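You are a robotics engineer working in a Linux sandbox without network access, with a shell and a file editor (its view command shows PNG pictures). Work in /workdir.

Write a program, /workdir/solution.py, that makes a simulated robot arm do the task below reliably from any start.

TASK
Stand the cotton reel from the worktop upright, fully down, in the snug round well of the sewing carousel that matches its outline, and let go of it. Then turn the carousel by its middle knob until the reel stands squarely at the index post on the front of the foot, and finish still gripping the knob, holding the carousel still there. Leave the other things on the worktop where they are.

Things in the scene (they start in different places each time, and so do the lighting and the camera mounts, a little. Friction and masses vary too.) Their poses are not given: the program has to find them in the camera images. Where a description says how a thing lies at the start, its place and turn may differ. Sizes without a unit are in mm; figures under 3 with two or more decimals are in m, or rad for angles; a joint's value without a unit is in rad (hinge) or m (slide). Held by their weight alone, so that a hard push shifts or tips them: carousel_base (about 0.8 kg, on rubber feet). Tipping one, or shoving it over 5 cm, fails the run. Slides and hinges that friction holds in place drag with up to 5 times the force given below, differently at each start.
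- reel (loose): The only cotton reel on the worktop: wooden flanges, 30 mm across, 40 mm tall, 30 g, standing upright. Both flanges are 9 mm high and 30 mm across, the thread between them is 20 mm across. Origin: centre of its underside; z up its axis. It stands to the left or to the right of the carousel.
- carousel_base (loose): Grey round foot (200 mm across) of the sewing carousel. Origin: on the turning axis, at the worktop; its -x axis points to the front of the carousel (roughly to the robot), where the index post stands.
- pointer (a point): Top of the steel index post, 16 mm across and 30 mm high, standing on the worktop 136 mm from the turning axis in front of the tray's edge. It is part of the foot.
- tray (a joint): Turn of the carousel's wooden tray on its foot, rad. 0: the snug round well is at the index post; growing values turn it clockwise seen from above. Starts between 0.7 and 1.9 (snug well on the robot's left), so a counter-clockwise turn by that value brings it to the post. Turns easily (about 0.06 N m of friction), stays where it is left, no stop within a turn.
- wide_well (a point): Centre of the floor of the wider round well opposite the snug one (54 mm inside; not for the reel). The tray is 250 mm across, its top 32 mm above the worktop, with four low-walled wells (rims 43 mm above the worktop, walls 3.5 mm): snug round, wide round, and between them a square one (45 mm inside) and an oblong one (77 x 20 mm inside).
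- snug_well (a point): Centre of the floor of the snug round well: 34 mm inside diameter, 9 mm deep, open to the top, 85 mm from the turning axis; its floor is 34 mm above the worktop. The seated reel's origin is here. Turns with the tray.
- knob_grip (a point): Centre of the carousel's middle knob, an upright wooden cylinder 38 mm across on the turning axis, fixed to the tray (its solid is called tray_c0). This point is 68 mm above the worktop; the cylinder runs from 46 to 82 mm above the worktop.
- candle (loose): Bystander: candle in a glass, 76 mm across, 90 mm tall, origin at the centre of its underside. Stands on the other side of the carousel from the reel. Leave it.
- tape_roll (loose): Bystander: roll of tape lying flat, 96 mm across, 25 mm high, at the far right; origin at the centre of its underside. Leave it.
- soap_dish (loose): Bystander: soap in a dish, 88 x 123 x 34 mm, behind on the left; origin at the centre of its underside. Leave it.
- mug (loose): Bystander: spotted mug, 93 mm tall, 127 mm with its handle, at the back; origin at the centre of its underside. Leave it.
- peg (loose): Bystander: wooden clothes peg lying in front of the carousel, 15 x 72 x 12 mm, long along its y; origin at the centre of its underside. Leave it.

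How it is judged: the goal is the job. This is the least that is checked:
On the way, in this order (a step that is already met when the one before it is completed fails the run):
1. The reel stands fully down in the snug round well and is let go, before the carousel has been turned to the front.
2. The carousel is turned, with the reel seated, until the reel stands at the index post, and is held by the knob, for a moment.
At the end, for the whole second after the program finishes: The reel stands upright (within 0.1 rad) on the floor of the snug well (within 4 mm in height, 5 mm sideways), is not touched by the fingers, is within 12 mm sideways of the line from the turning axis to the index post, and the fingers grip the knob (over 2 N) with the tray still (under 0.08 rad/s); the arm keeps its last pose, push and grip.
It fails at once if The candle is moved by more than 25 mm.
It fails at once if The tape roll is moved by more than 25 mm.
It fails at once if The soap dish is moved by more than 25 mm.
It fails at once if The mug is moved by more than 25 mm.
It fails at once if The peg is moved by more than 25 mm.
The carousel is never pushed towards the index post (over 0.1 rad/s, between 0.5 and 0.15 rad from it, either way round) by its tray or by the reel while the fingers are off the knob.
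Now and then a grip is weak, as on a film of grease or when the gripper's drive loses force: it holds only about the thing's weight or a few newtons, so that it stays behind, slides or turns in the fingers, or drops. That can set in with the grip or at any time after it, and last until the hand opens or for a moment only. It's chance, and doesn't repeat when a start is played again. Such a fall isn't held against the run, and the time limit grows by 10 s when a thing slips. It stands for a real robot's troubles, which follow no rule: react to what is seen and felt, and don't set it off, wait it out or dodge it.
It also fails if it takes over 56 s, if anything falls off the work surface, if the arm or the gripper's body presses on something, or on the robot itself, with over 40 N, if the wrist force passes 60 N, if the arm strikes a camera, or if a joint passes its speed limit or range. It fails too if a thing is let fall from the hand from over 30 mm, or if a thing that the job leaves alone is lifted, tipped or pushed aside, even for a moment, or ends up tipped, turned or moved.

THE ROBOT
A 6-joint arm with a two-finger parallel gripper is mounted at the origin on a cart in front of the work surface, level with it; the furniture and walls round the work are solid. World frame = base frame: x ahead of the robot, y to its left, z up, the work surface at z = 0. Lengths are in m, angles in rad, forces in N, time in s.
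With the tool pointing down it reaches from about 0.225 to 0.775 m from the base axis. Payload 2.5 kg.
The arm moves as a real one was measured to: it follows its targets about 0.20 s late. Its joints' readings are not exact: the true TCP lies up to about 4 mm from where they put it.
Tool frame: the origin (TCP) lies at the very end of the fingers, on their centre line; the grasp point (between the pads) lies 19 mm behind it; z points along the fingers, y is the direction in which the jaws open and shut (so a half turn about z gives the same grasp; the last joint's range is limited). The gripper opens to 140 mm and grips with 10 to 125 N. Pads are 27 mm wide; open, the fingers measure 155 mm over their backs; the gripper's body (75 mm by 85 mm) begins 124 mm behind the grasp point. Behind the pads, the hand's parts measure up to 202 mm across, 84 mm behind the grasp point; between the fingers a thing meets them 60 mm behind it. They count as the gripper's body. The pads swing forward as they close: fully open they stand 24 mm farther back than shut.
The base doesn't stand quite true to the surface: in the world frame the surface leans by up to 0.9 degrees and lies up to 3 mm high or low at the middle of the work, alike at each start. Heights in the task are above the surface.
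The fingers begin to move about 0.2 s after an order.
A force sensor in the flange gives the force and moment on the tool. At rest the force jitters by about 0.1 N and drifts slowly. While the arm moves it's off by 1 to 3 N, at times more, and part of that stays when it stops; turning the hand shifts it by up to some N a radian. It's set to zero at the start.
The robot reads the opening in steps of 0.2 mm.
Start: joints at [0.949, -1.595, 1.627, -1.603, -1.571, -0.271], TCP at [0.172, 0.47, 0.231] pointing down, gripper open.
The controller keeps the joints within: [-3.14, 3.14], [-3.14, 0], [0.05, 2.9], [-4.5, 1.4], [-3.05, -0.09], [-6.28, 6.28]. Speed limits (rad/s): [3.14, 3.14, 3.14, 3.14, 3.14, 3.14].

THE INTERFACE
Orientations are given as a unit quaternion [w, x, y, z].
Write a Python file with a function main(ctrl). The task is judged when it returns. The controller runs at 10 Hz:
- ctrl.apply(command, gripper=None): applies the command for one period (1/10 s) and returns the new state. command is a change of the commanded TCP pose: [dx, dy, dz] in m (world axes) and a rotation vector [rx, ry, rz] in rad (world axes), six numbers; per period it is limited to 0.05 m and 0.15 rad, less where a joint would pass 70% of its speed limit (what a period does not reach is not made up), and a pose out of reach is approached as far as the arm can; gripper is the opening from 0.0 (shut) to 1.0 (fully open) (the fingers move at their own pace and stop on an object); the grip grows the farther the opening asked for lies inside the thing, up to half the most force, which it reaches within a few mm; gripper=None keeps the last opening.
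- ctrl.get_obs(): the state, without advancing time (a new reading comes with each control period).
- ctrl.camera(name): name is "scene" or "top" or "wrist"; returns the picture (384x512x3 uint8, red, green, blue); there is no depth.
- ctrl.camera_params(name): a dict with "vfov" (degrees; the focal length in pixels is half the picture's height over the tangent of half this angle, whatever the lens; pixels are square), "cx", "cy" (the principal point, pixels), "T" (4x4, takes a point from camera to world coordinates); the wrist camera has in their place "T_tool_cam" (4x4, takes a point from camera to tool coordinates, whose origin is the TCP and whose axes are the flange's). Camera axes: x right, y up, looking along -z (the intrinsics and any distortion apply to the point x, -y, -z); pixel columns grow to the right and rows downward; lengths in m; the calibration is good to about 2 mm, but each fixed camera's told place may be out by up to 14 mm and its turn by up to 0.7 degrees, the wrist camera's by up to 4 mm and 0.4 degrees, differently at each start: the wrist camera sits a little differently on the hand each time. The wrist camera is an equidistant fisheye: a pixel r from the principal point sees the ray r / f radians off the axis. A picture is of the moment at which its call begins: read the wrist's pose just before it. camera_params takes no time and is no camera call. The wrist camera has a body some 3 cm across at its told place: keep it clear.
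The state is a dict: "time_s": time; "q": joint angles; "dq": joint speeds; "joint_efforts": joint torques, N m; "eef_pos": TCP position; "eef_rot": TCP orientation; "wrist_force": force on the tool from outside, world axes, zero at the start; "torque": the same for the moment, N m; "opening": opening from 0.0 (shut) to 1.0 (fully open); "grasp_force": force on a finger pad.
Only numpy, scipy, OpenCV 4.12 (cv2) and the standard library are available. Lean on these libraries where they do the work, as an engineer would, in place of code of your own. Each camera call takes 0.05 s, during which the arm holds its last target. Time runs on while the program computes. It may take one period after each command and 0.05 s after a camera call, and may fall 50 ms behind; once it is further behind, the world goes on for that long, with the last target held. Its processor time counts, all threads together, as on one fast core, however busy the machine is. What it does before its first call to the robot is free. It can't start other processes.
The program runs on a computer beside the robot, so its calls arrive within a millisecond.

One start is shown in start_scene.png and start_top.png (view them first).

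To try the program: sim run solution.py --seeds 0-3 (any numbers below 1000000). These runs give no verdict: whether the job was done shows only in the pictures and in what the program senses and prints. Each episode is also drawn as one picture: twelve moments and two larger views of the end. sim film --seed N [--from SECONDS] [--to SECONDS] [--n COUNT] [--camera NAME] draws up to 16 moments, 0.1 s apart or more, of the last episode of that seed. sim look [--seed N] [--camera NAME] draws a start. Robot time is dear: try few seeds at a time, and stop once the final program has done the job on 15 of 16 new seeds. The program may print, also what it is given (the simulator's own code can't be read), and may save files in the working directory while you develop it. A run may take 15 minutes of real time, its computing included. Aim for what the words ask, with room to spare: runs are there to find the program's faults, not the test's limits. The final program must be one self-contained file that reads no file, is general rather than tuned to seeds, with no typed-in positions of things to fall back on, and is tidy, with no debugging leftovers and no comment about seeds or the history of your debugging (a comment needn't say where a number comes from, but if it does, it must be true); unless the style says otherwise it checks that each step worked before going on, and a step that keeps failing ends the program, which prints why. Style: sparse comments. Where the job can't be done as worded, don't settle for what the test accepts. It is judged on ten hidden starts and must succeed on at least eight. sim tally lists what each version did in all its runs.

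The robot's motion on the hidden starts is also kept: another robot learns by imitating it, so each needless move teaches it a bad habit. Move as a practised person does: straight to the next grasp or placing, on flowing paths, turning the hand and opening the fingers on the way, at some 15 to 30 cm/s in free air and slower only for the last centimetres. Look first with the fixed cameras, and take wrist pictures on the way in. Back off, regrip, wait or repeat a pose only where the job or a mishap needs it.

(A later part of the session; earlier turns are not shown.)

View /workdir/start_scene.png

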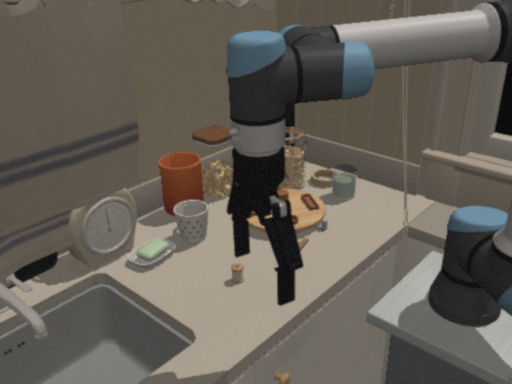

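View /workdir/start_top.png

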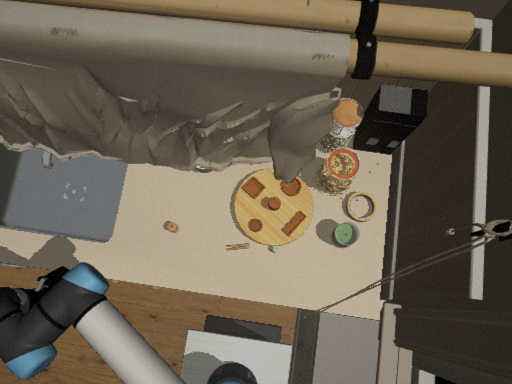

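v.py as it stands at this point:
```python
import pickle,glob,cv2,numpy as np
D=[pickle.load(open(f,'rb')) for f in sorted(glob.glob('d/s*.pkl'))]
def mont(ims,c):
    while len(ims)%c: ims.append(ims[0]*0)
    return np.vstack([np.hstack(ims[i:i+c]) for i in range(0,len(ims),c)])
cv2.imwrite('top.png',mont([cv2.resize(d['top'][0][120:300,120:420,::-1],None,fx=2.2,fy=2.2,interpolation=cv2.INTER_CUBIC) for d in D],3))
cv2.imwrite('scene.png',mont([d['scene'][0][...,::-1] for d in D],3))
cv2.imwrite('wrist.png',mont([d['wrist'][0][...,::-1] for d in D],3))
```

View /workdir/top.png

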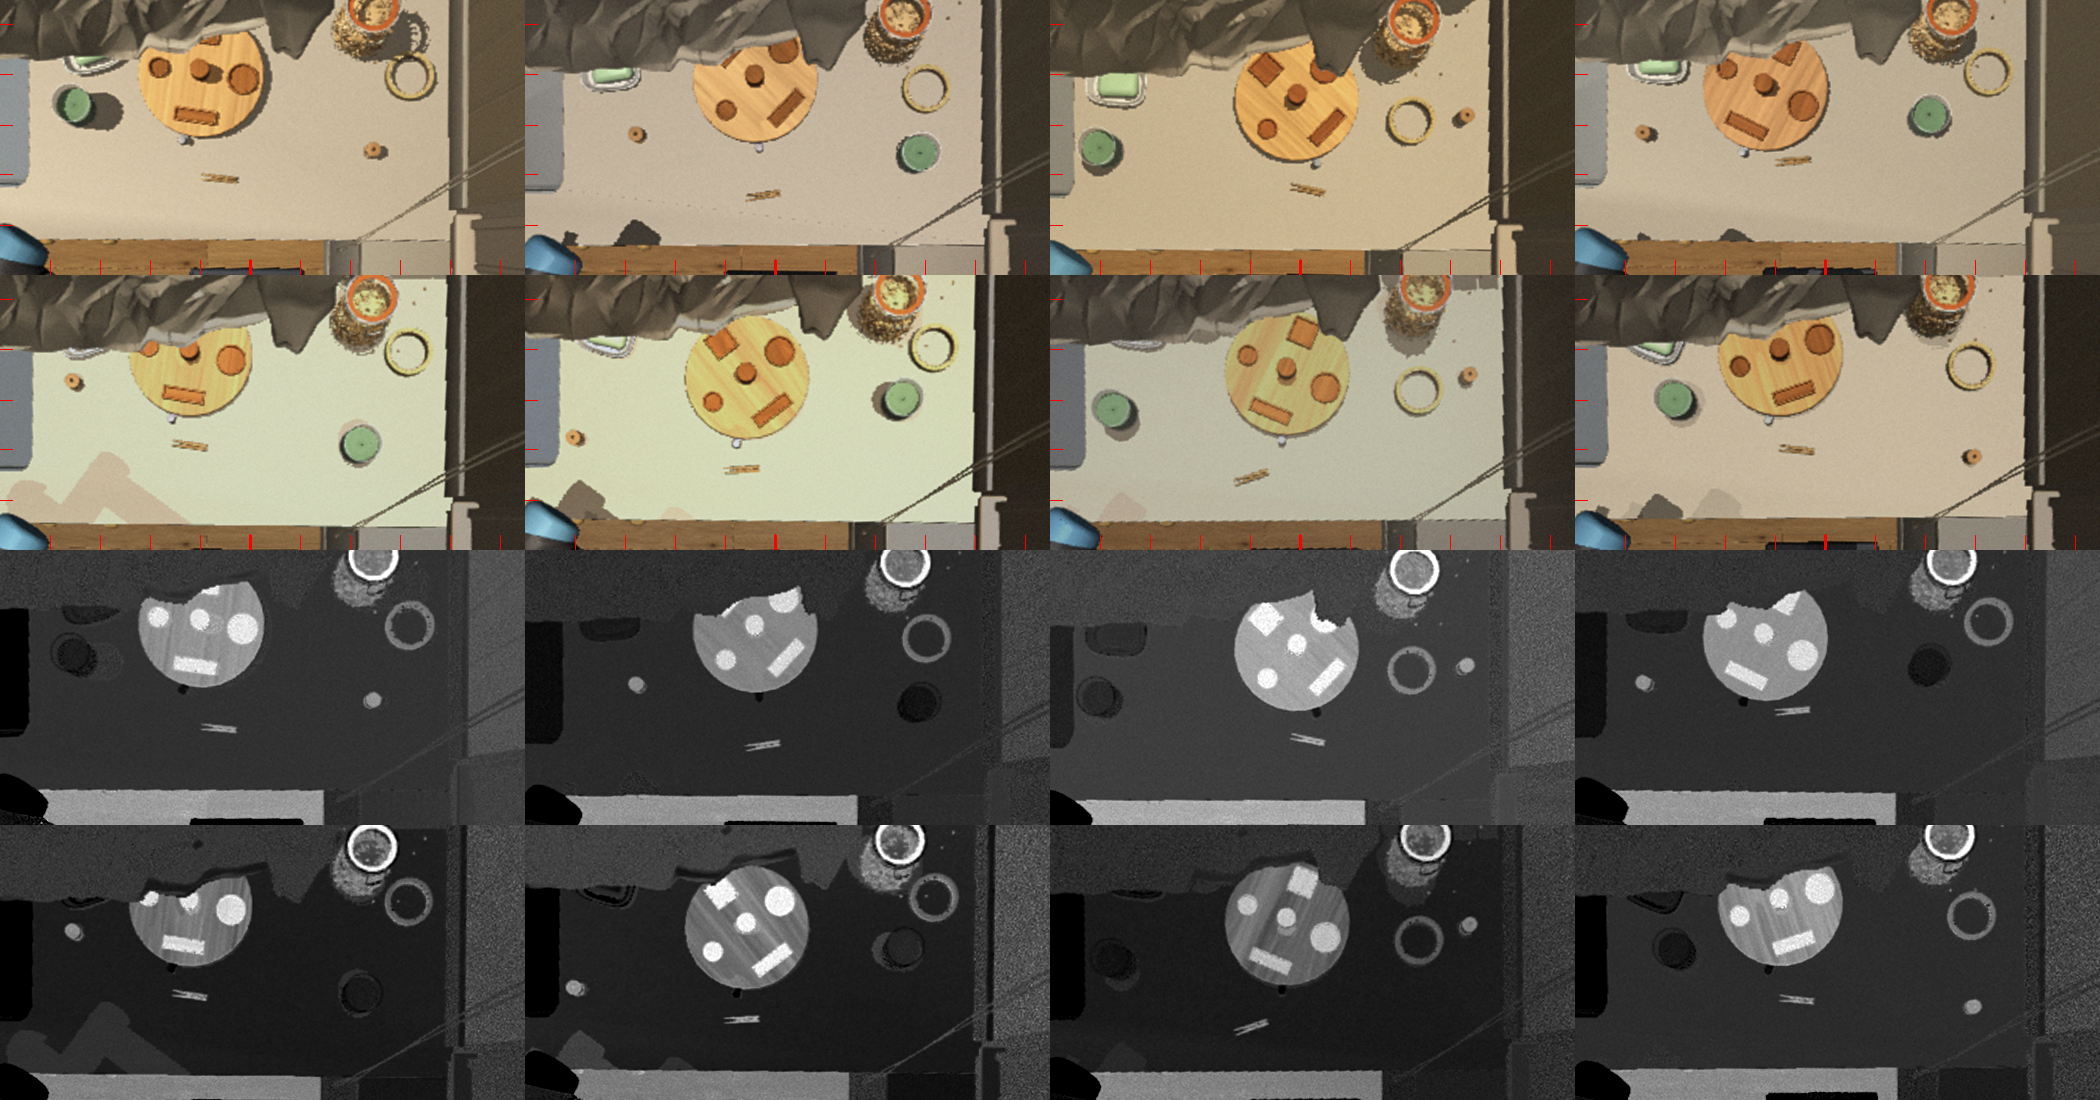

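```bash
cd /workdir; cat > explore.py <<'E'
import numpy as np, cv2, pickle, os, time
from scipy.spatial.transform import Rotation as Rot
def rect(img,p,z,x0=.3,x1=.8,y0=-.42,y1=.45,r=.002):
    X,Y=np.meshgrid(np.arange(x0,x1,r),np.arange(y0,y1,r),indexing='ij')
    P=np.stack([X,Y,X*0+z],-1); T=p['T']; c=(P-T[:3,3])@T[:3,:3]; f=192/np.tan(np.radians(p['vfov']/2))
    return cv2.remap(img,(p['cx']+f*c[...,0]/-c[...,2]).astype('f4'),(p['cy']-f*c[...,1]/-c[...,2]).astype('f4'),cv2.INTER_LINEAR),X,Y
def coarse(img,p):
    f=np.log(img.astype('f4')+8); w,X,Y=rect(f[...,0]-f[...,2],p,.035)
    w-=np.median(w[:100]); m=(cv2.GaussianBlur(w,(0,0),1)>.2).astype('u1')
    n,l,s,c=cv2.connectedComponentsWithStats(m); k=1+np.argmax(s[1:,4])
    ii,jj=np.nonzero(l==k); C=np.array([X[ii.min(),0]+.125,(Y[0,jj.min()]+Y[0,jj.max()])/2])
    r=[k for k in range(1,n) if 120<s[k,4]<350 and max(s[k,2:4])<24 and c[k,1]<140]
    k=r[0]; R=np.array([.3+c[k,1]*.002,-.42+c[k,0]*.002])
    best=[]
    for a in np.arange(.7,3,.02):
        u=(X-C[0])*np.cos(a)+(Y-C[1])*np.sin(a); v=-(X-C[0])*np.sin(a)+(Y-C[1])*np.cos(a)
        t=(np.hypot(u-.085,v)<.02)|(np.hypot(u+.085,v)<.03)|((abs(u)<.042)&(abs(v-.085)<.013))|((abs(u)<.026)&(abs(v+.085)<.026))
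        best.append((w[t&(m>0)].mean(),a))
    return C,R,max(best)[1],len(r)
def main(ctrl):
    log=[]
    C,R,a,_=coarse(ctrl.camera('top'),ctrl.camera_params('top')); print(C,R,a)
    o=ctrl.get_obs(); M=Rot.from_quat(o['eef_rot'],scalar_first=True).as_matrix()
    cur=np.r_[o['eef_pos'],np.arctan2(M[1,0],M[0,0])]
    def go(g,n,grip,every=4):
        nonlocal cur
        s0=cur.copy()
        for i in range(1,n+4):
            s=min(i/n,1); s=s*s*(3-2*s); q=s0+(np.array(g)-s0)*s; d=q-cur; cur=q
            o=ctrl.apply([*d[:3],0,0,d[3]],grip)
            log.append((o,cur.copy(),ctrl.camera('wrist') if (n+3-i)%every==0 else None))
    W=C+.085*np.array([np.cos(a),np.sin(a)])
    go([*R,.17,np.pi/2],36 if R[1]<0 else 18,.5,6)
    go([*R,.06,np.pi/2],8,.5)
    go([*R,.13,np.pi/2],6,.22,100)
    go([*W,.13,a],20,.22)
    go([*W,.07,a],6,.22)
    go([*W,.10,a],4,.5,100)
    go([*C,.10,a],6,.5,100)
    go([*C,.10,np.pi],20,.5,8)
    pickle.dump((log,ctrl.camera_params('wrist'),C,R,a),open('d/e_%d.pkl'%(C[0]*1e3+R[1]*1e4+5000),'wb'))
E
python3 -c "
from v import D
from explore import coarse
for d in D: print(coarse(*d['top']), d['top'][1]['T'][:3,3])"
sim run explore.py --seeds 0-3; ls d pics
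```

```text
(array([0.601, 0.099]), array([ 0.45051142, -0.24463014]), np.float64(1.4400000000000006), 1) [0.26168906 0.00934767 1.50257185]
(array([0.591, 0.04 ]), array([0.48187379, 0.27820388]), np.float64(2.4000000000000012), 1) [0.27603925 0.00940093 1.49586634]
(array([0.555, 0.008]), array([ 0.52025381, -0.33204061]), np.float64(2.3800000000000017), 1) [0.26857655 0.02059343 1.46476465]
(array([0.575, 0.12 ]), array([0.48560204, 0.36420408]), np.float64(1.1200000000000003), 1) [0.27864502 0.02829418 1.47562515]
(array([0.593, 0.12 ]), array([0.5370873 , 0.35347619]), np.float64(1.4000000000000006), 1) [0.27243862 0.0176196  1.45789163]
(array([0.547, 0.057]), array([0.42454962, 0.40016031]), np.float64(2.2200000000000015), 1) [0.2492236  0.01644407 1.49014812]
(array([0.555, 0.027]), array([ 0.55071171, -0.33663964]), np.float64(1.1800000000000004), 1) [ 2.53435799e-01 -2.64163791e-04  1.49683435e+00]
(array([0.595, 0.09 ]), array([ 0.3875545 , -0.29495735]), np.float64(1.900000000000001), 1) [0.26789081 0.02528771 1.46354101]
seed 0: ran (13.87 s, 0.23 s of it while the program computed)
  peaks (forces smoothed over 0.04 s; joint_speed as a share of its limit): {'wrist_N': 1.11, 'joint_speed': 0.47}
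  printed:
    [0.575 0.12 ] [0.48560204 0.36420408] 1.1200000000000003
seed 1: ran (15.83 s, 0.23 s of it while the program computed)
  peaks (forces smoothed over 0.04 s; joint_speed as a share of its limit): {'wrist_N': 1.48, 'joint_speed': 0.36}
  printed:
    [0.555 0.008] [ 0.52025381 -0.33204061] 2.3800000000000017
seed 2: ran (15.82 s, 0.22 s of it while the program computed)
  peaks (forces smoothed over 0.04 s; joint_speed as a share of its limit): {'wrist_N': 1.36, 'joint_speed': 0.39}
  printed:
    [0.601 0.099] [ 0.45051142 -0.24463014] 1.4400000000000006
seed 3: ran (13.87 s, 0.23 s of it while the program computed)
  peaks (forces smoothed over 0.04 s; joint_speed as a share of its limit): {'wrist_N': 1.21, 'joint_speed': 0.27}
  printed:
    [0.591 0.04 ] [0.48187379 0.27820388] 2.4000000000000012
seed 0 drawn, picture: /workdir/pics/film_12_0.png
seed 1 drawn, picture: /workdir/pics/film_12_1.png
seed 2 drawn, picture: /workdir/pics/film_12_2.png
seed 3 drawn, picture: /workdir/pics/film_12_3.png
4 run
d:
e_2234.pkl
e_3154.pkl
e_8373.pkl
e_9217.pkl
s219492873_874.pkl
s219493036_873.pkl
s219493064_875.pkl
s219493066_877.pkl
s219498404_909.pkl
s219498452_912.pkl
s219498460_915.pkl
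s219498786_918.pkl

pics:
film_12_0.png
film_12_1.png
film_12_2.png
film_12_3.png
```

```bash
cd /workdir; cat > v3.py <<'E'
import pickle,glob,cv2,numpy as np
from v import mont
for k,f in enumerate(sorted(glob.glob('d/e_*'))):
    log,p,C,R,a=pickle.load(open(f,'rb'))
    ims=[]
    for i,(o,c,im) in enumerate(log):
        if im is not None:
            im=im[...,::-1].copy(); cv2.putText(im,'%d z%.3f'%(i,o['eef_pos'][2]),(5,15),0,.5,(0,0,255)); ims.append(im)
    print(len(ims))
    cv2.imwrite('w%d.png'%k,mont(ims[-20:],4))
np.set_printoptions(precision=4,suppress=True,linewidth=170)
for o,c,im in log[:60]: print(round(o['time_s'],2),c,o['eef_pos'],o['wrist_force'],round(o['opening'],3))
E
python3 v3.py
```

View /workdir/w0.png

View /workdir/pics/film_12_1.png

```text
25
25
22
22
0.38 [0.1746 0.4686 0.2307 1.2231] [0.172  0.4695 0.2312] [-0.3146  0.1481  0.3259] 1.001
0.47 [0.1826 0.466  0.2291 1.232 ] [0.1735 0.469  0.2309] [-0.5168 -0.0012 -0.4222] 1.001
0.57 [0.1951 0.4618 0.2267 1.2459] [0.1783 0.4675 0.23  ] [-1.2359  0.9131 -1.0087] 0.84
0.72 [0.2114 0.4563 0.2235 1.2642] [0.1902 0.4635 0.2276] [-1.3108  0.0047 -0.3032] 0.573
0.82 [0.231  0.4497 0.2197 1.2861] [0.2013 0.4599 0.2255] [-1.7522  0.2016  0.2184] 0.5
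0.93 [0.2532 0.4423 0.2153 1.3109] [0.217  0.4548 0.2225] [-1.2914  0.1796 -0.5723] 0.5
1.02 [0.2773 0.4342 0.2106 1.3379] [0.2362 0.4486 0.2187] [-0.0721  0.9292 -0.047 ] 0.5
1.12 [0.3027 0.4256 0.2057 1.3663] [0.2582 0.4414 0.2145] [-1.5488  0.7361  0.0464] 0.5
1.23 [0.3287 0.4169 0.2006 1.3954] [0.282  0.4335 0.2099] [-1.338   0.2298  0.0547] 0.5
1.38 [0.3548 0.4081 0.1955 1.4245] [0.3153 0.4221 0.2032] [-2.0091  0.9864 -0.7534] 0.5
1.48 [0.3802 0.3996 0.1906 1.4529] [0.3362 0.4152 0.1993] [-2.46    0.5676  0.1127] 0.5
1.57 [0.4043 0.3915 0.1859 1.4798] [0.3596 0.4074 0.1948] [-2.54    0.6308  0.0286] 0.5
1.68 [0.4264 0.3841 0.1815 1.5046] [0.3835 0.3994 0.1901] [-2.6011 -0.0975  0.0132] 0.5
1.77 [0.446  0.3775 0.1777 1.5265] [0.4066 0.3916 0.1856] [-2.6395  0.9727 -0.2321] 0.5
1.88 [0.4624 0.372  0.1745 1.5448] [0.4278 0.3843 0.1814] [-2.3899  0.1362 -0.1121] 0.5
2.02 [0.4748 0.3678 0.1721 1.5588] [0.4525 0.3756 0.1764] [-2.5559  0.4616 -0.5207] 0.5
2.12 [0.4828 0.3651 0.1705 1.5677] [0.4644 0.3716 0.1742] [-3.4684  0.2081 -0.2264] 0.5
2.23 [0.4856 0.3642 0.17   1.5708] [0.4742 0.3681 0.1722] [-3.3535 -0.0101  0.0621] 0.5
2.33 [0.4856 0.3642 0.17   1.5708] [0.4806 0.3659 0.1709] [-2.8185  0.0931 -0.1696] 0.5
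2.42 [0.4856 0.3642 0.17   1.5708] [0.4837 0.3648 0.1703] [-3.3402  0.1887 -0.3121] 0.5
2.52 [0.4856 0.3642 0.17   1.5708] [0.4849 0.3644 0.1701] [-3.4769 -0.0264 -0.1352] 0.5
2.67 [0.4856 0.3642 0.1653 1.5708] [0.4855 0.3642 0.1698] [-3.2709  0.3007  0.1658] 0.5
2.77 [0.4856 0.3642 0.1528 1.5708] [0.4856 0.3643 0.1672] [-3.1823  0.169   0.2426] 0.5
2.88 [0.4856 0.3642 0.1352 1.5708] [0.4858 0.3643 0.1599] [-3.0579 -0.1272  0.783 ] 0.5
3.02 [0.4856 0.3642 0.115  1.5708] [0.4858 0.3643 0.1424] [-3.2056 -0.4001  1.2546] 0.5
3.12 [0.4856 0.3642 0.0948 1.5708] [0.486  0.3644 0.1283] [-3.1626  0.1483  0.3452] 0.5
3.23 [0.4856 0.3642 0.0772 1.5708] [0.4861 0.3644 0.1106] [-3.2285 -0.6204  0.6108] 0.5
3.33 [0.4856 0.3642 0.0647 1.5708] [0.4859 0.3644 0.0928] [-2.6836 -0.5216 -0.4238] 0.5
3.48 [0.4856 0.3642 0.06   1.5708] [0.4856 0.3642 0.0727] [-3.2757  0.2842 -0.5341] 0.5
3.58 [0.4856 0.3642 0.06   1.5708] [0.4856 0.3642 0.0657] [-3.3244 -0.018  -0.5794] 0.5
3.67 [0.4856 0.3642 0.06   1.5708] [0.4855 0.3642 0.0622] [-3.4449  0.199  -0.3448] 0.5
3.77 [0.4856 0.3642 0.06   1.5708] [0.4856 0.3642 0.0608] [-3.2971  0.0442 -0.0605] 0.5
3.92 [0.4856 0.3642 0.0652 1.5708] [0.4855 0.3642 0.0604] [-3.487   0.0857 -0.4801] 0.5
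4.03 [0.4856 0.3642 0.0781 1.5708] [0.4854 0.3641 0.063 ] [-3.4296  0.5111 -0.8854] 0.5
4.12 [0.4856 0.3642 0.095  1.5708] [0.4855 0.3641 0.0706] [-3.1589 -0.5881 -1.2228] 0.34
4.22 [0.4856 0.3642 0.1119 1.5708] [0.4856 0.3642 0.0831] [-2.9095 -0.566  -0.4003] 0.22
4.33 [0.4856 0.3642 0.1248 1.5708] [0.4859 0.3643 0.0981] [-3.8317  0.1445 -0.3293] 0.22
4.42 [0.4856 0.3642 0.13   1.5708] [0.486  0.3644 0.1122] [-3.5173  0.2396  0.3458] 0.22
4.53 [0.4856 0.3642 0.13   1.5708] [0.4859 0.3644 0.1221] [-3.1237  0.5023  0.5069] 0.22
4.62 [0.4856 0.3642 0.13   1.5708] [0.4857 0.3643 0.127 ] [-3.3795 -0.1328  0.0471] 0.22
4.72 [0.4856 0.3642 0.13   1.5708] [0.4857 0.3642 0.1289] [-3.1473  0.209  -0.1978] 0.22
4.88 [0.4865 0.363  0.13   1.5675] [0.4857 0.3641 0.1297] [-3.3836  0.0625 -0.4002] 0.22
4.97 [0.4891 0.3595 0.13   1.5582] [0.4861 0.3635 0.1299] [-3.5459  0.204  -0.6305] 0.22
5.08 [0.4933 0.354  0.13   1.5434] [0.4877 0.3614 0.13  ] [-3.4017  0.1134 -0.4266] 0.22
5.22 [0.4988 0.3468 0.13   1.5239] [0.4916 0.3562 0.13  ] [-3.0495  0.3242 -0.0245] 0.22
5.33 [0.5054 0.338  0.13   1.5004] [0.4954 0.3513 0.13  ] [-3.3848  0.7664 -0.7627] 0.22
5.42 [0.5129 0.328  0.13   1.4734] [0.5006 0.3444 0.13  ] [-3.3089  0.4985 -0.3002] 0.22
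5.53 [0.5212 0.317  0.13   1.4438] [0.5072 0.3357 0.13  ] [-2.9363  0.1778  0.4205] 0.22
5.67 [0.5301 0.3052 0.13   1.4121] [0.5172 0.3224 0.13  ] [-2.0575  0.5495  0.315 ] 0.22
5.78 [0.5394 0.2929 0.13   1.3791] [0.524  0.3134 0.13  ] [-2.3472  0.2315  0.1343] 0.22
5.88 [0.5488 0.2804 0.13   1.3454] [0.5322 0.3027 0.13  ] [-1.7713  0.0126  0.2718] 0.22
5.97 [0.5583 0.2678 0.13   1.3117] [0.5412 0.2909 0.13  ] [-1.443   0.2477  0.4902] 0.22
6.12 [0.5675 0.2555 0.13   1.2787] [0.5534 0.2745 0.1299] [-1.3805  0.5879 -0.043 ] 0.22
6.22 [0.5764 0.2438 0.13   1.247 ] [0.5609 0.2646 0.13  ] [-1.7024 -0.2137 -0.0895] 0.22
6.33 [0.5847 0.2327 0.13   1.2174] [0.5692 0.2536 0.13  ] [-1.2356 -0.0909  0.6373] 0.22
6.42 [0.5923 0.2227 0.13   1.1904] [0.5776 0.2425 0.13  ] [-1.0754  0.2026 -0.5631] 0.22
6.58 [0.5989 0.2139 0.13   1.1669] [0.5881 0.2284 0.13  ] [-0.4809  0.0966 -0.1669] 0.22
6.67 [0.6044 0.2067 0.13   1.1474] [0.5938 0.2208 0.13  ] [0.0471 0.2105 0.1943] 0.22
6.78 [0.6085 0.2012 0.13   1.1326] [0.5995 0.2133 0.13  ] [ 0.1297 -0.2226 -0.1569] 0.22
6.88 [0.6111 0.1977 0.13   1.1233] [0.6044 0.2068 0.13  ] [ 0.6575 -0.1589  0.3211] 0.22
```

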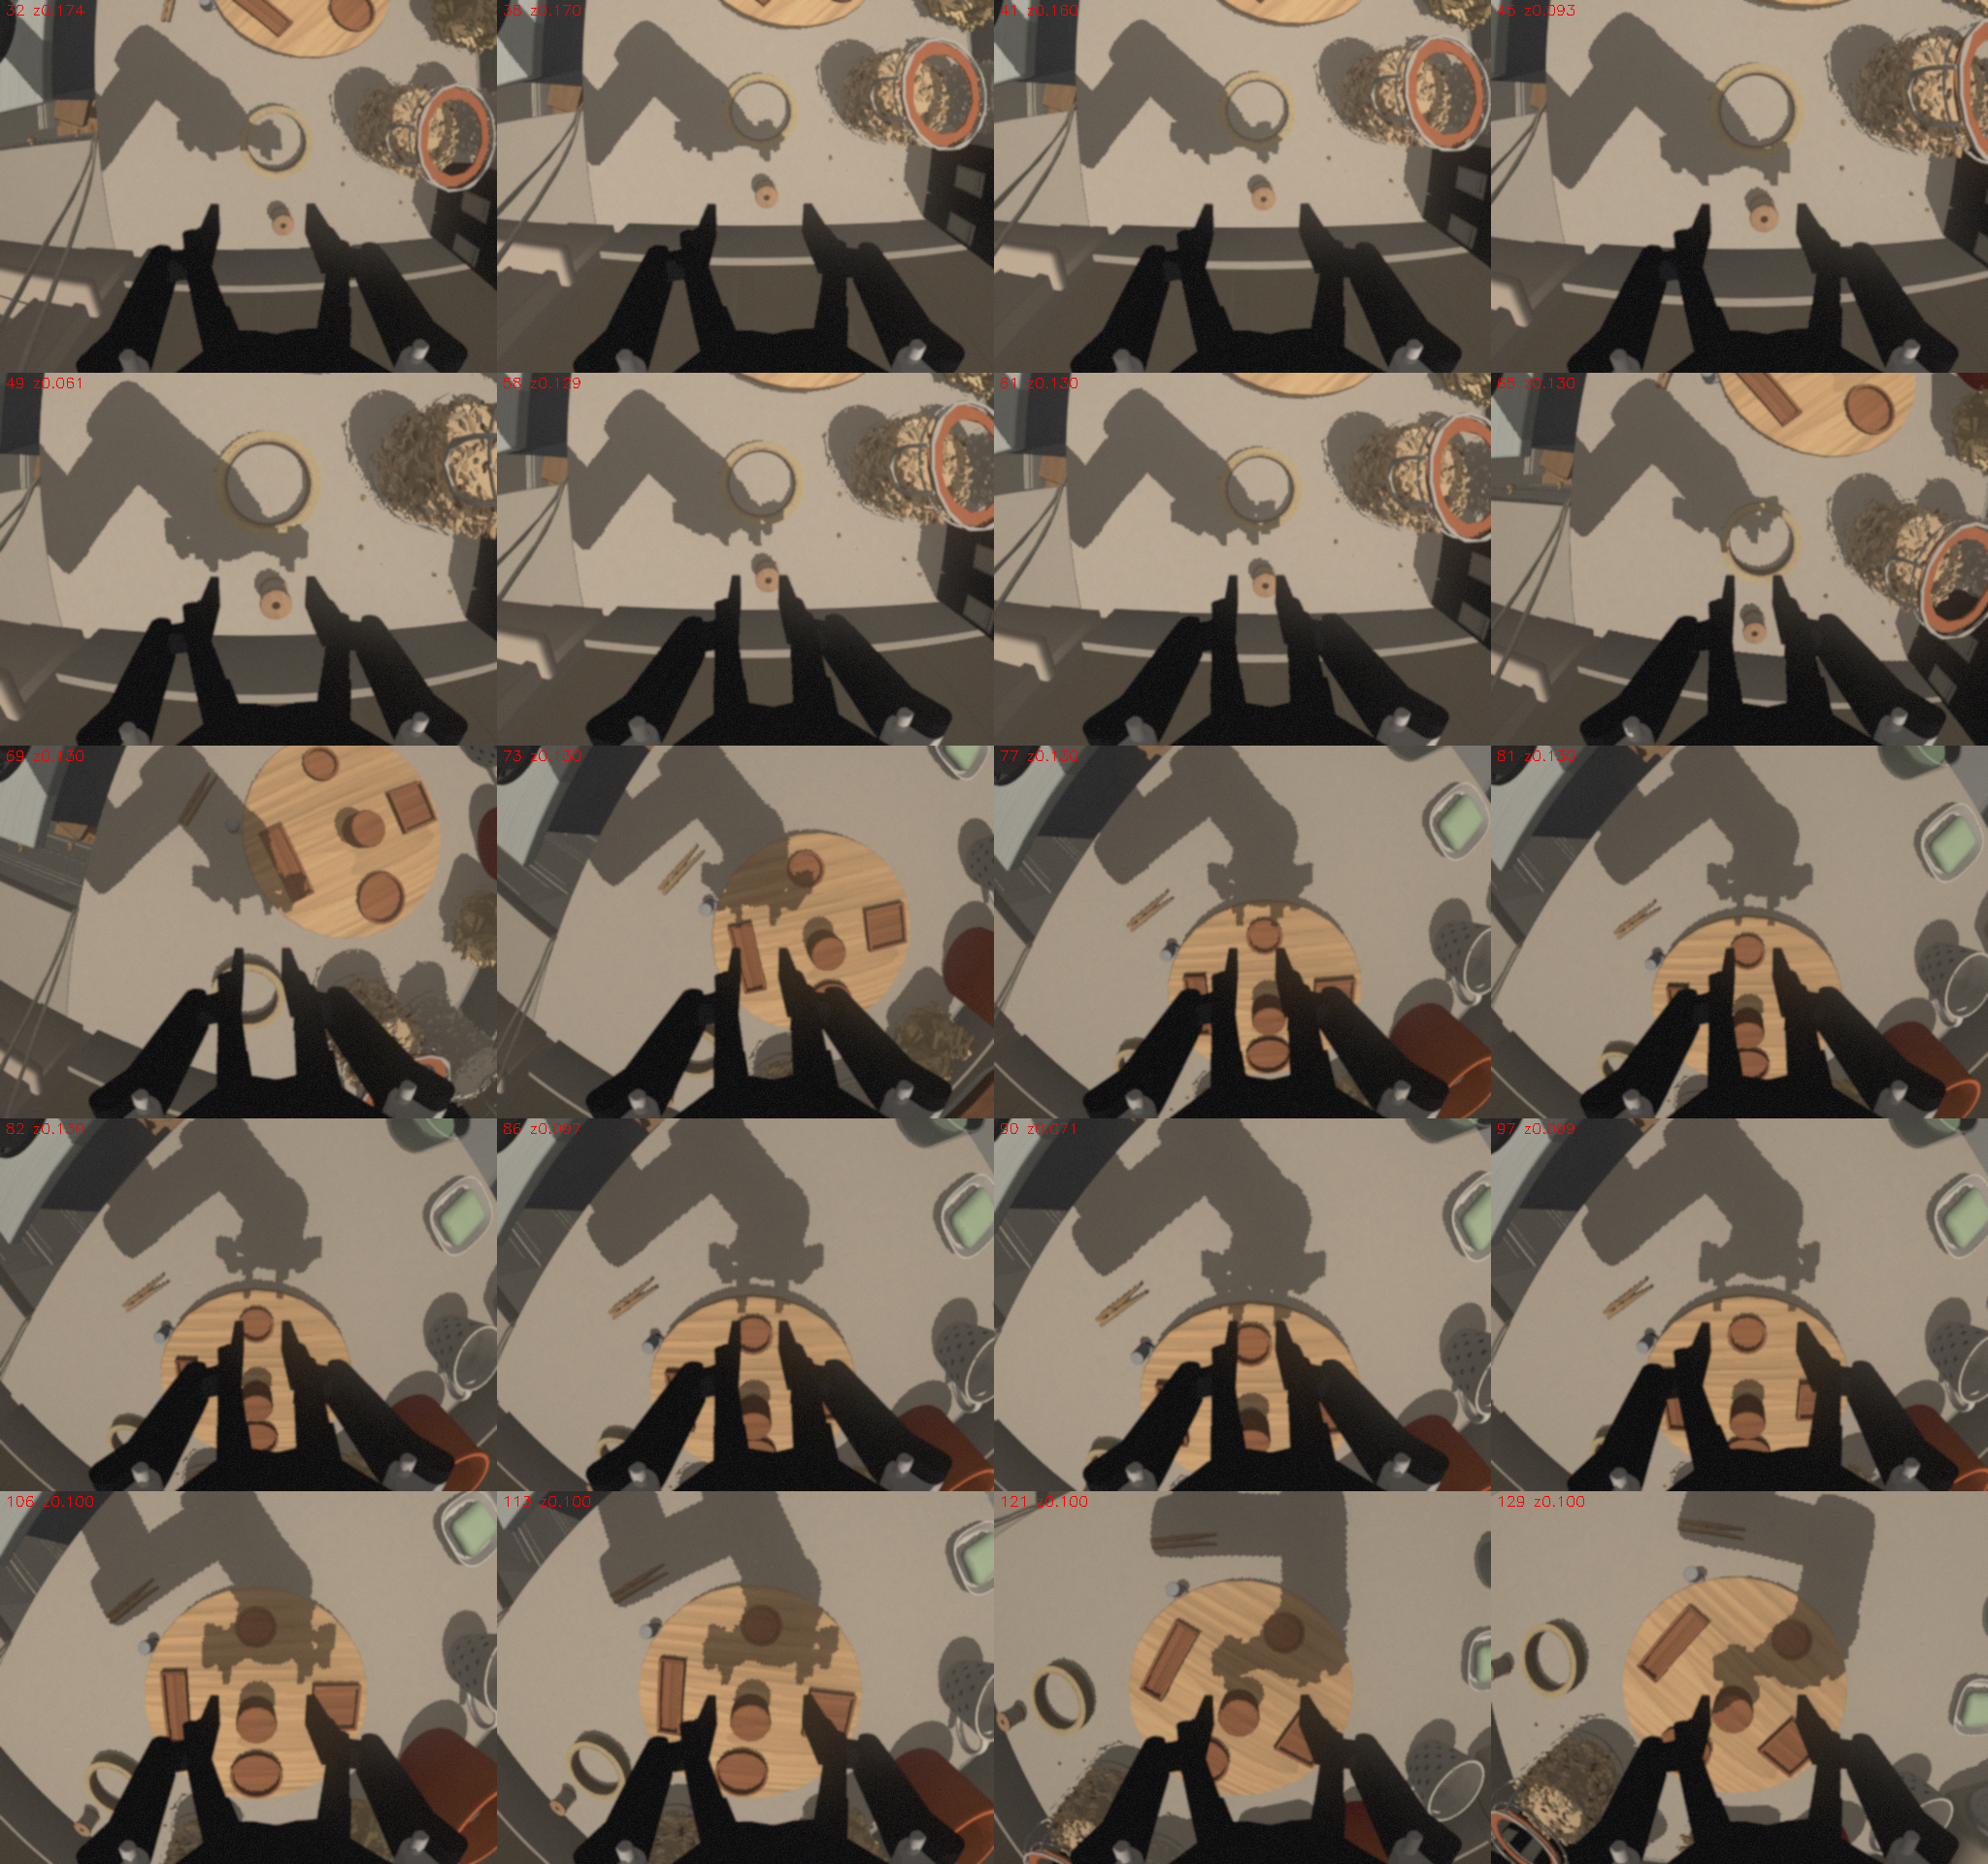

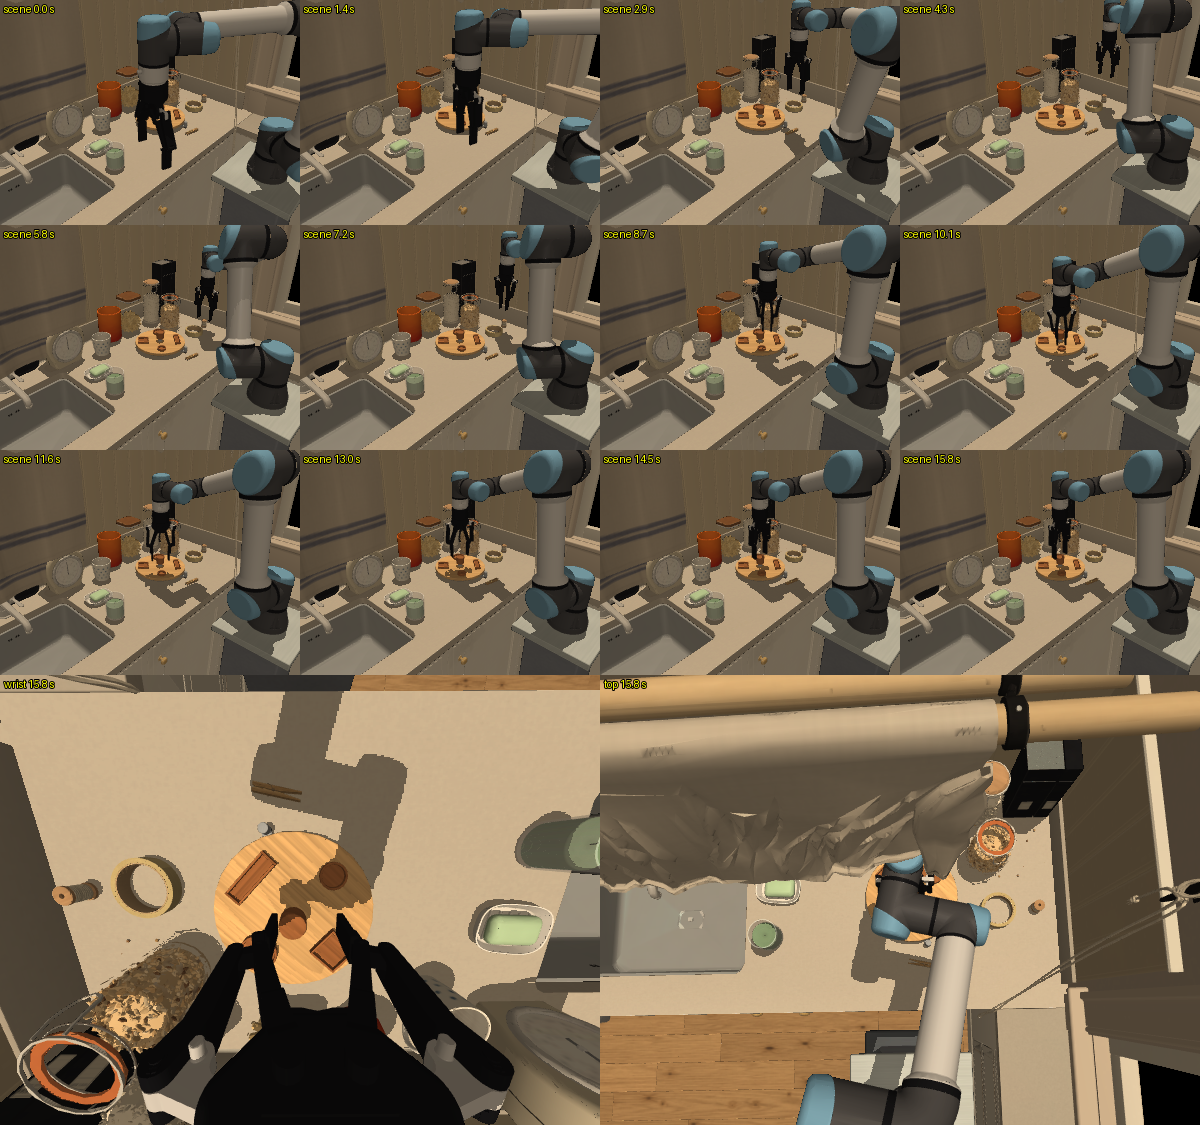

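```bash
cd /workdir; cat > v4.py <<'E'
import pickle,glob,cv2,numpy as np
from v import mont
out=[]
for k,f in enumerate(sorted(glob.glob('d/e_*'))):
    log,p,C,R,a=pickle.load(open(f,'rb'))
    ims=[im for o,c,im in log if im is not None]
    for im,sl in ((ims[-16],np.s_[180:280,235:335]),(ims[-8],np.s_[150:350,150:350]),(ims[-4],np.s_[80:280,130:330])):
        c=cv2.resize(im[sl],(330,330),interpolation=cv2.INTER_CUBIC); g=np.log(c.astype('f4')+8)
        out+=[c[...,::-1],np.clip(np.stack([(g[...,0]-g[...,2])*200+30]*3,-1),0,255).astype('u1')]
cv2.imwrite('z.png',mont(out,6))
E
python3 v4.py
```

View /workdir/z.png

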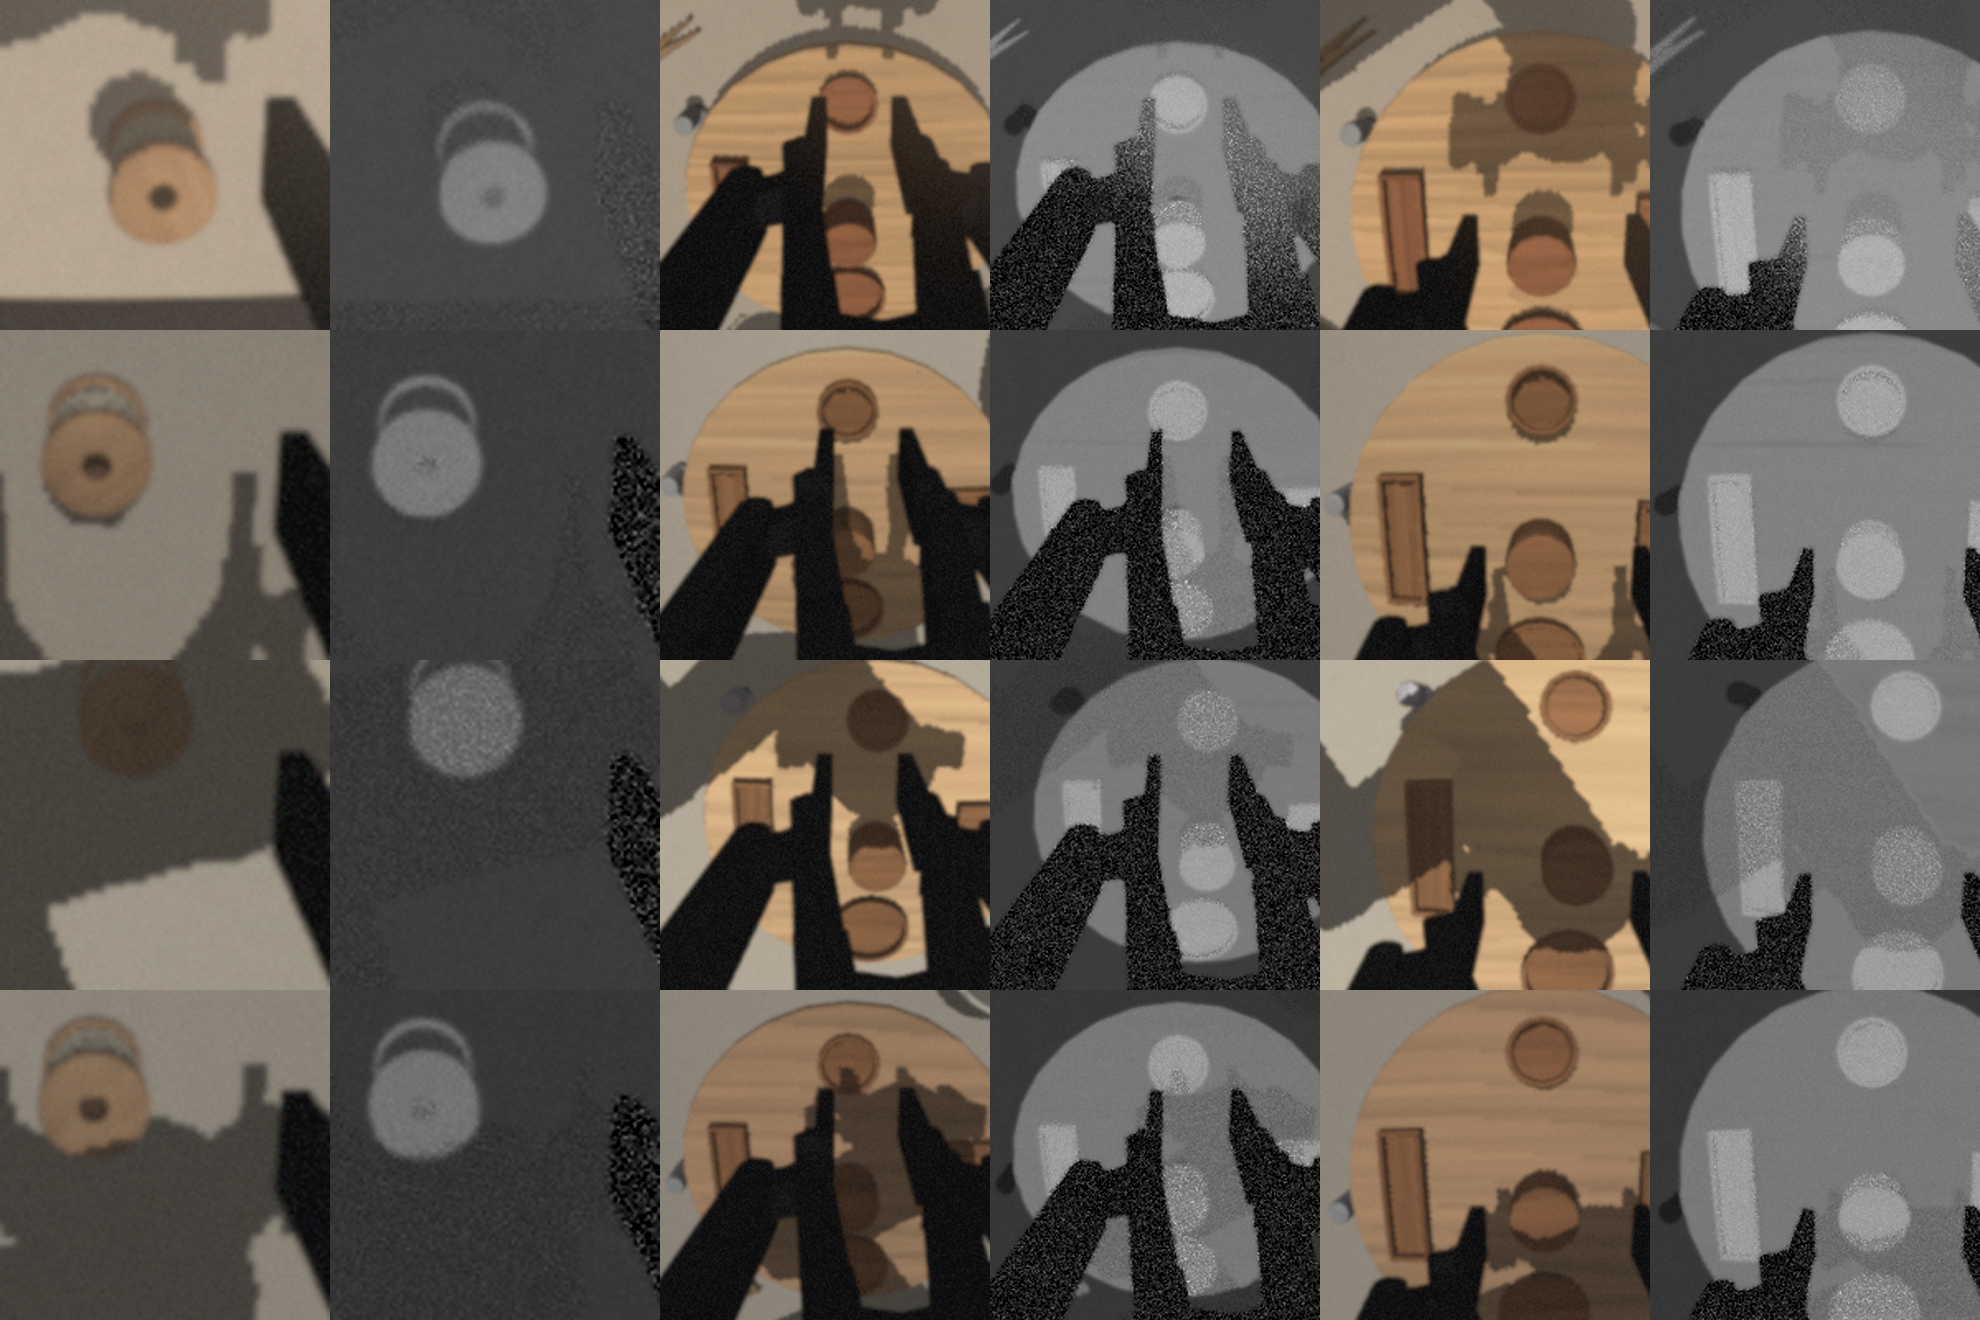

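```bash
cd /workdir; cat > per.py <<'E'
import cv2
import numpy as np
from scipy.ndimage import gaussian_filter1d
from scipy.optimize import least_squares
from scipy.spatial.transform import Rotation

REEL_R, REEL_H, FLANGE_H = 0.015, 0.040, 0.009
TRAY_R, TRAY_Z, RIM_Z, FLOOR_Z = 0.125, 0.032, 0.043, 0.034
WELL_ARM, SNUG_R, WIDE_R = 0.085, 0.0205, 0.0305
KNOB_R, KNOB_Z = 0.019, (0.046, 0.082)
POST_ARM, POST_Z = 0.136, 0.030
UP = np.array([0.0, 0.0, 1.0])


def heading(angle):
    angle = np.asarray(angle, float)
    return np.stack([np.cos(angle), np.sin(angle), 0 * angle], -1)


class View:
    def __init__(self, image, params, pose, fisheye):
        self.params, self.fisheye = params, fisheye
        self.axes, self.eye = pose[:3, :3], pose[:3, 3]
        self.focal = image.shape[0] / 2 / np.tan(np.radians(params["vfov"]) / 2)
        self.rgb = cv2.GaussianBlur(image.astype(np.float32), (0, 0), 0.7)
        self.warmth = np.log((self.rgb[..., 0] + 2) / (self.rgb[..., 2] + 2))
        if fisheye:
            fingers = (self.rgb[..., 0] < 30).astype(np.uint8)
            self.warmth[cv2.dilate(fingers, np.ones((3, 3))) > 0] = np.nan

    def pixels(self, points):
        p = (points - self.eye) @ self.axes
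        off_axis = np.hypot(p[..., 0], p[..., 1]) + 1e-12
        scale = np.arctan2(off_axis, -p[..., 2]) / off_axis if self.fisheye else -1 / p[..., 2]
        scale = scale * self.focal
        return np.stack([self.params["cx"] + scale * p[..., 0], self.params["cy"] - scale * p[..., 1]], -1)

    def sample(self, points, layer=None):
        layer = self.warmth if layer is None else layer
        return cv2.remap(layer, self.pixels(points).astype(np.float32), None, cv2.INTER_LINEAR, borderValue=np.nan)

    def edges(self, points, normals, reach, least, layer=None):
        t = np.arange(-reach - 0.002, reach + 0.002, 0.0002)
        profile = self.sample(points[:, None] + t[:, None] * normals[:, None], layer)
        fall = -gaussian_filter1d(profile, 3.5, axis=1, order=1, truncate=3) * 14
        fall = np.nan_to_num(fall)
        best = fall[:, 10:-10].argmax(1) + 10
        rows = np.arange(len(points))
        found = (fall[rows, best] > least) & (fall[rows, best] >= fall[rows, best - 1]) & (fall[rows, best] >= fall[rows, best + 1]) & (fall[rows, best - 1]>0) & (fall[rows, best + 1]>0)
        return points + t[best, None] * normals, found


def calibrate(image, params, dbg=False):
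    told = params["T_tool_cam"]
    along = np.linspace(-0.008, 0.008, 9)
    across = np.linspace(0.072, 0.0745, 4)
    points = np.array([(x, s * 0.070, -0.024) for s in (-1, 1) for x in along] + [(0.0135, s * y, -0.024) for s in (-1, 1) for y in across])
    normals = np.array([(0, -s, 0) for s in (-1, 1) for _ in along] + [(1, 0, 0)] * 8, float)
    mount = told.copy()
    for reach in (0.008, 0.006, 0.002):
        view = View(image, params, mount, True)
        seen, found = view.edges(points, normals, reach, 10, -view.rgb[..., 0])
        if reach>.007: found[18:]=False
        rays = seen - view.eye
        def misfit(shift):
            eye = view.eye + shift
            hit = eye + rays * ((points[:, 2] - eye[2]) / rays[:, 2])[:, None]
            return np.r_[((hit - points) * normals).sum(1)[found] / 0.0005, (eye - told[:3, 3]) / 0.01]
        s=least_squares(misfit, np.zeros(3), loss="soft_l1", x_scale=1e-3)
        mount[:3, 3] += s.x
    if dbg: print(((mount-told)[:3,3]*1e3).round(2),found.sum(),np.abs(s.fun).max().round(2))
    return mount
E
cat > t1.py <<'E'
from v import *
from per import *
out=[]
for d in D:
    m=calibrate(*d['wrist'],True)
    v=View(*d['wrist'],m,True)
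    for s in(-1,1):
        P=np.array([(.0135,s*.07,-.024),(-.0135,s*.07,-.024),(.0135,s*.076,-.024)]); px=v.pixels(P); c=px[0].astype(int)-[30,15]
        im=cv2.resize(d['wrist'][0][c[1]:c[1]+60,c[0]:c[0]+60,::-1],None,fx=6,fy=6,interpolation=cv2.INTER_NEAREST); im=cv2.convertScaleAbs(im,alpha=2)
        for q in px: cv2.circle(im,tuple(((q-c+.5)*6).astype(int)),2,(0,0,255),-1)
        out.append(im)
cv2.imwrite('z.png',mont(out,4))
E
python3 t1.py
```

View /workdir/z.png

```text
[3.86 0.49 2.1 ] 26 0.54
[0.86 1.46 4.02] 26 0.71
[2.42 4.13 2.94] 26 0.76
[2.96 0.48 3.71] 26 0.54
[-0.08  1.29 -0.77] 26 0.8
[-1.79  0.29  1.15] 26 0.71
[1.02 0.17 5.56] 26 0.56
[1.24 2.15 3.79] 26 0.8
```

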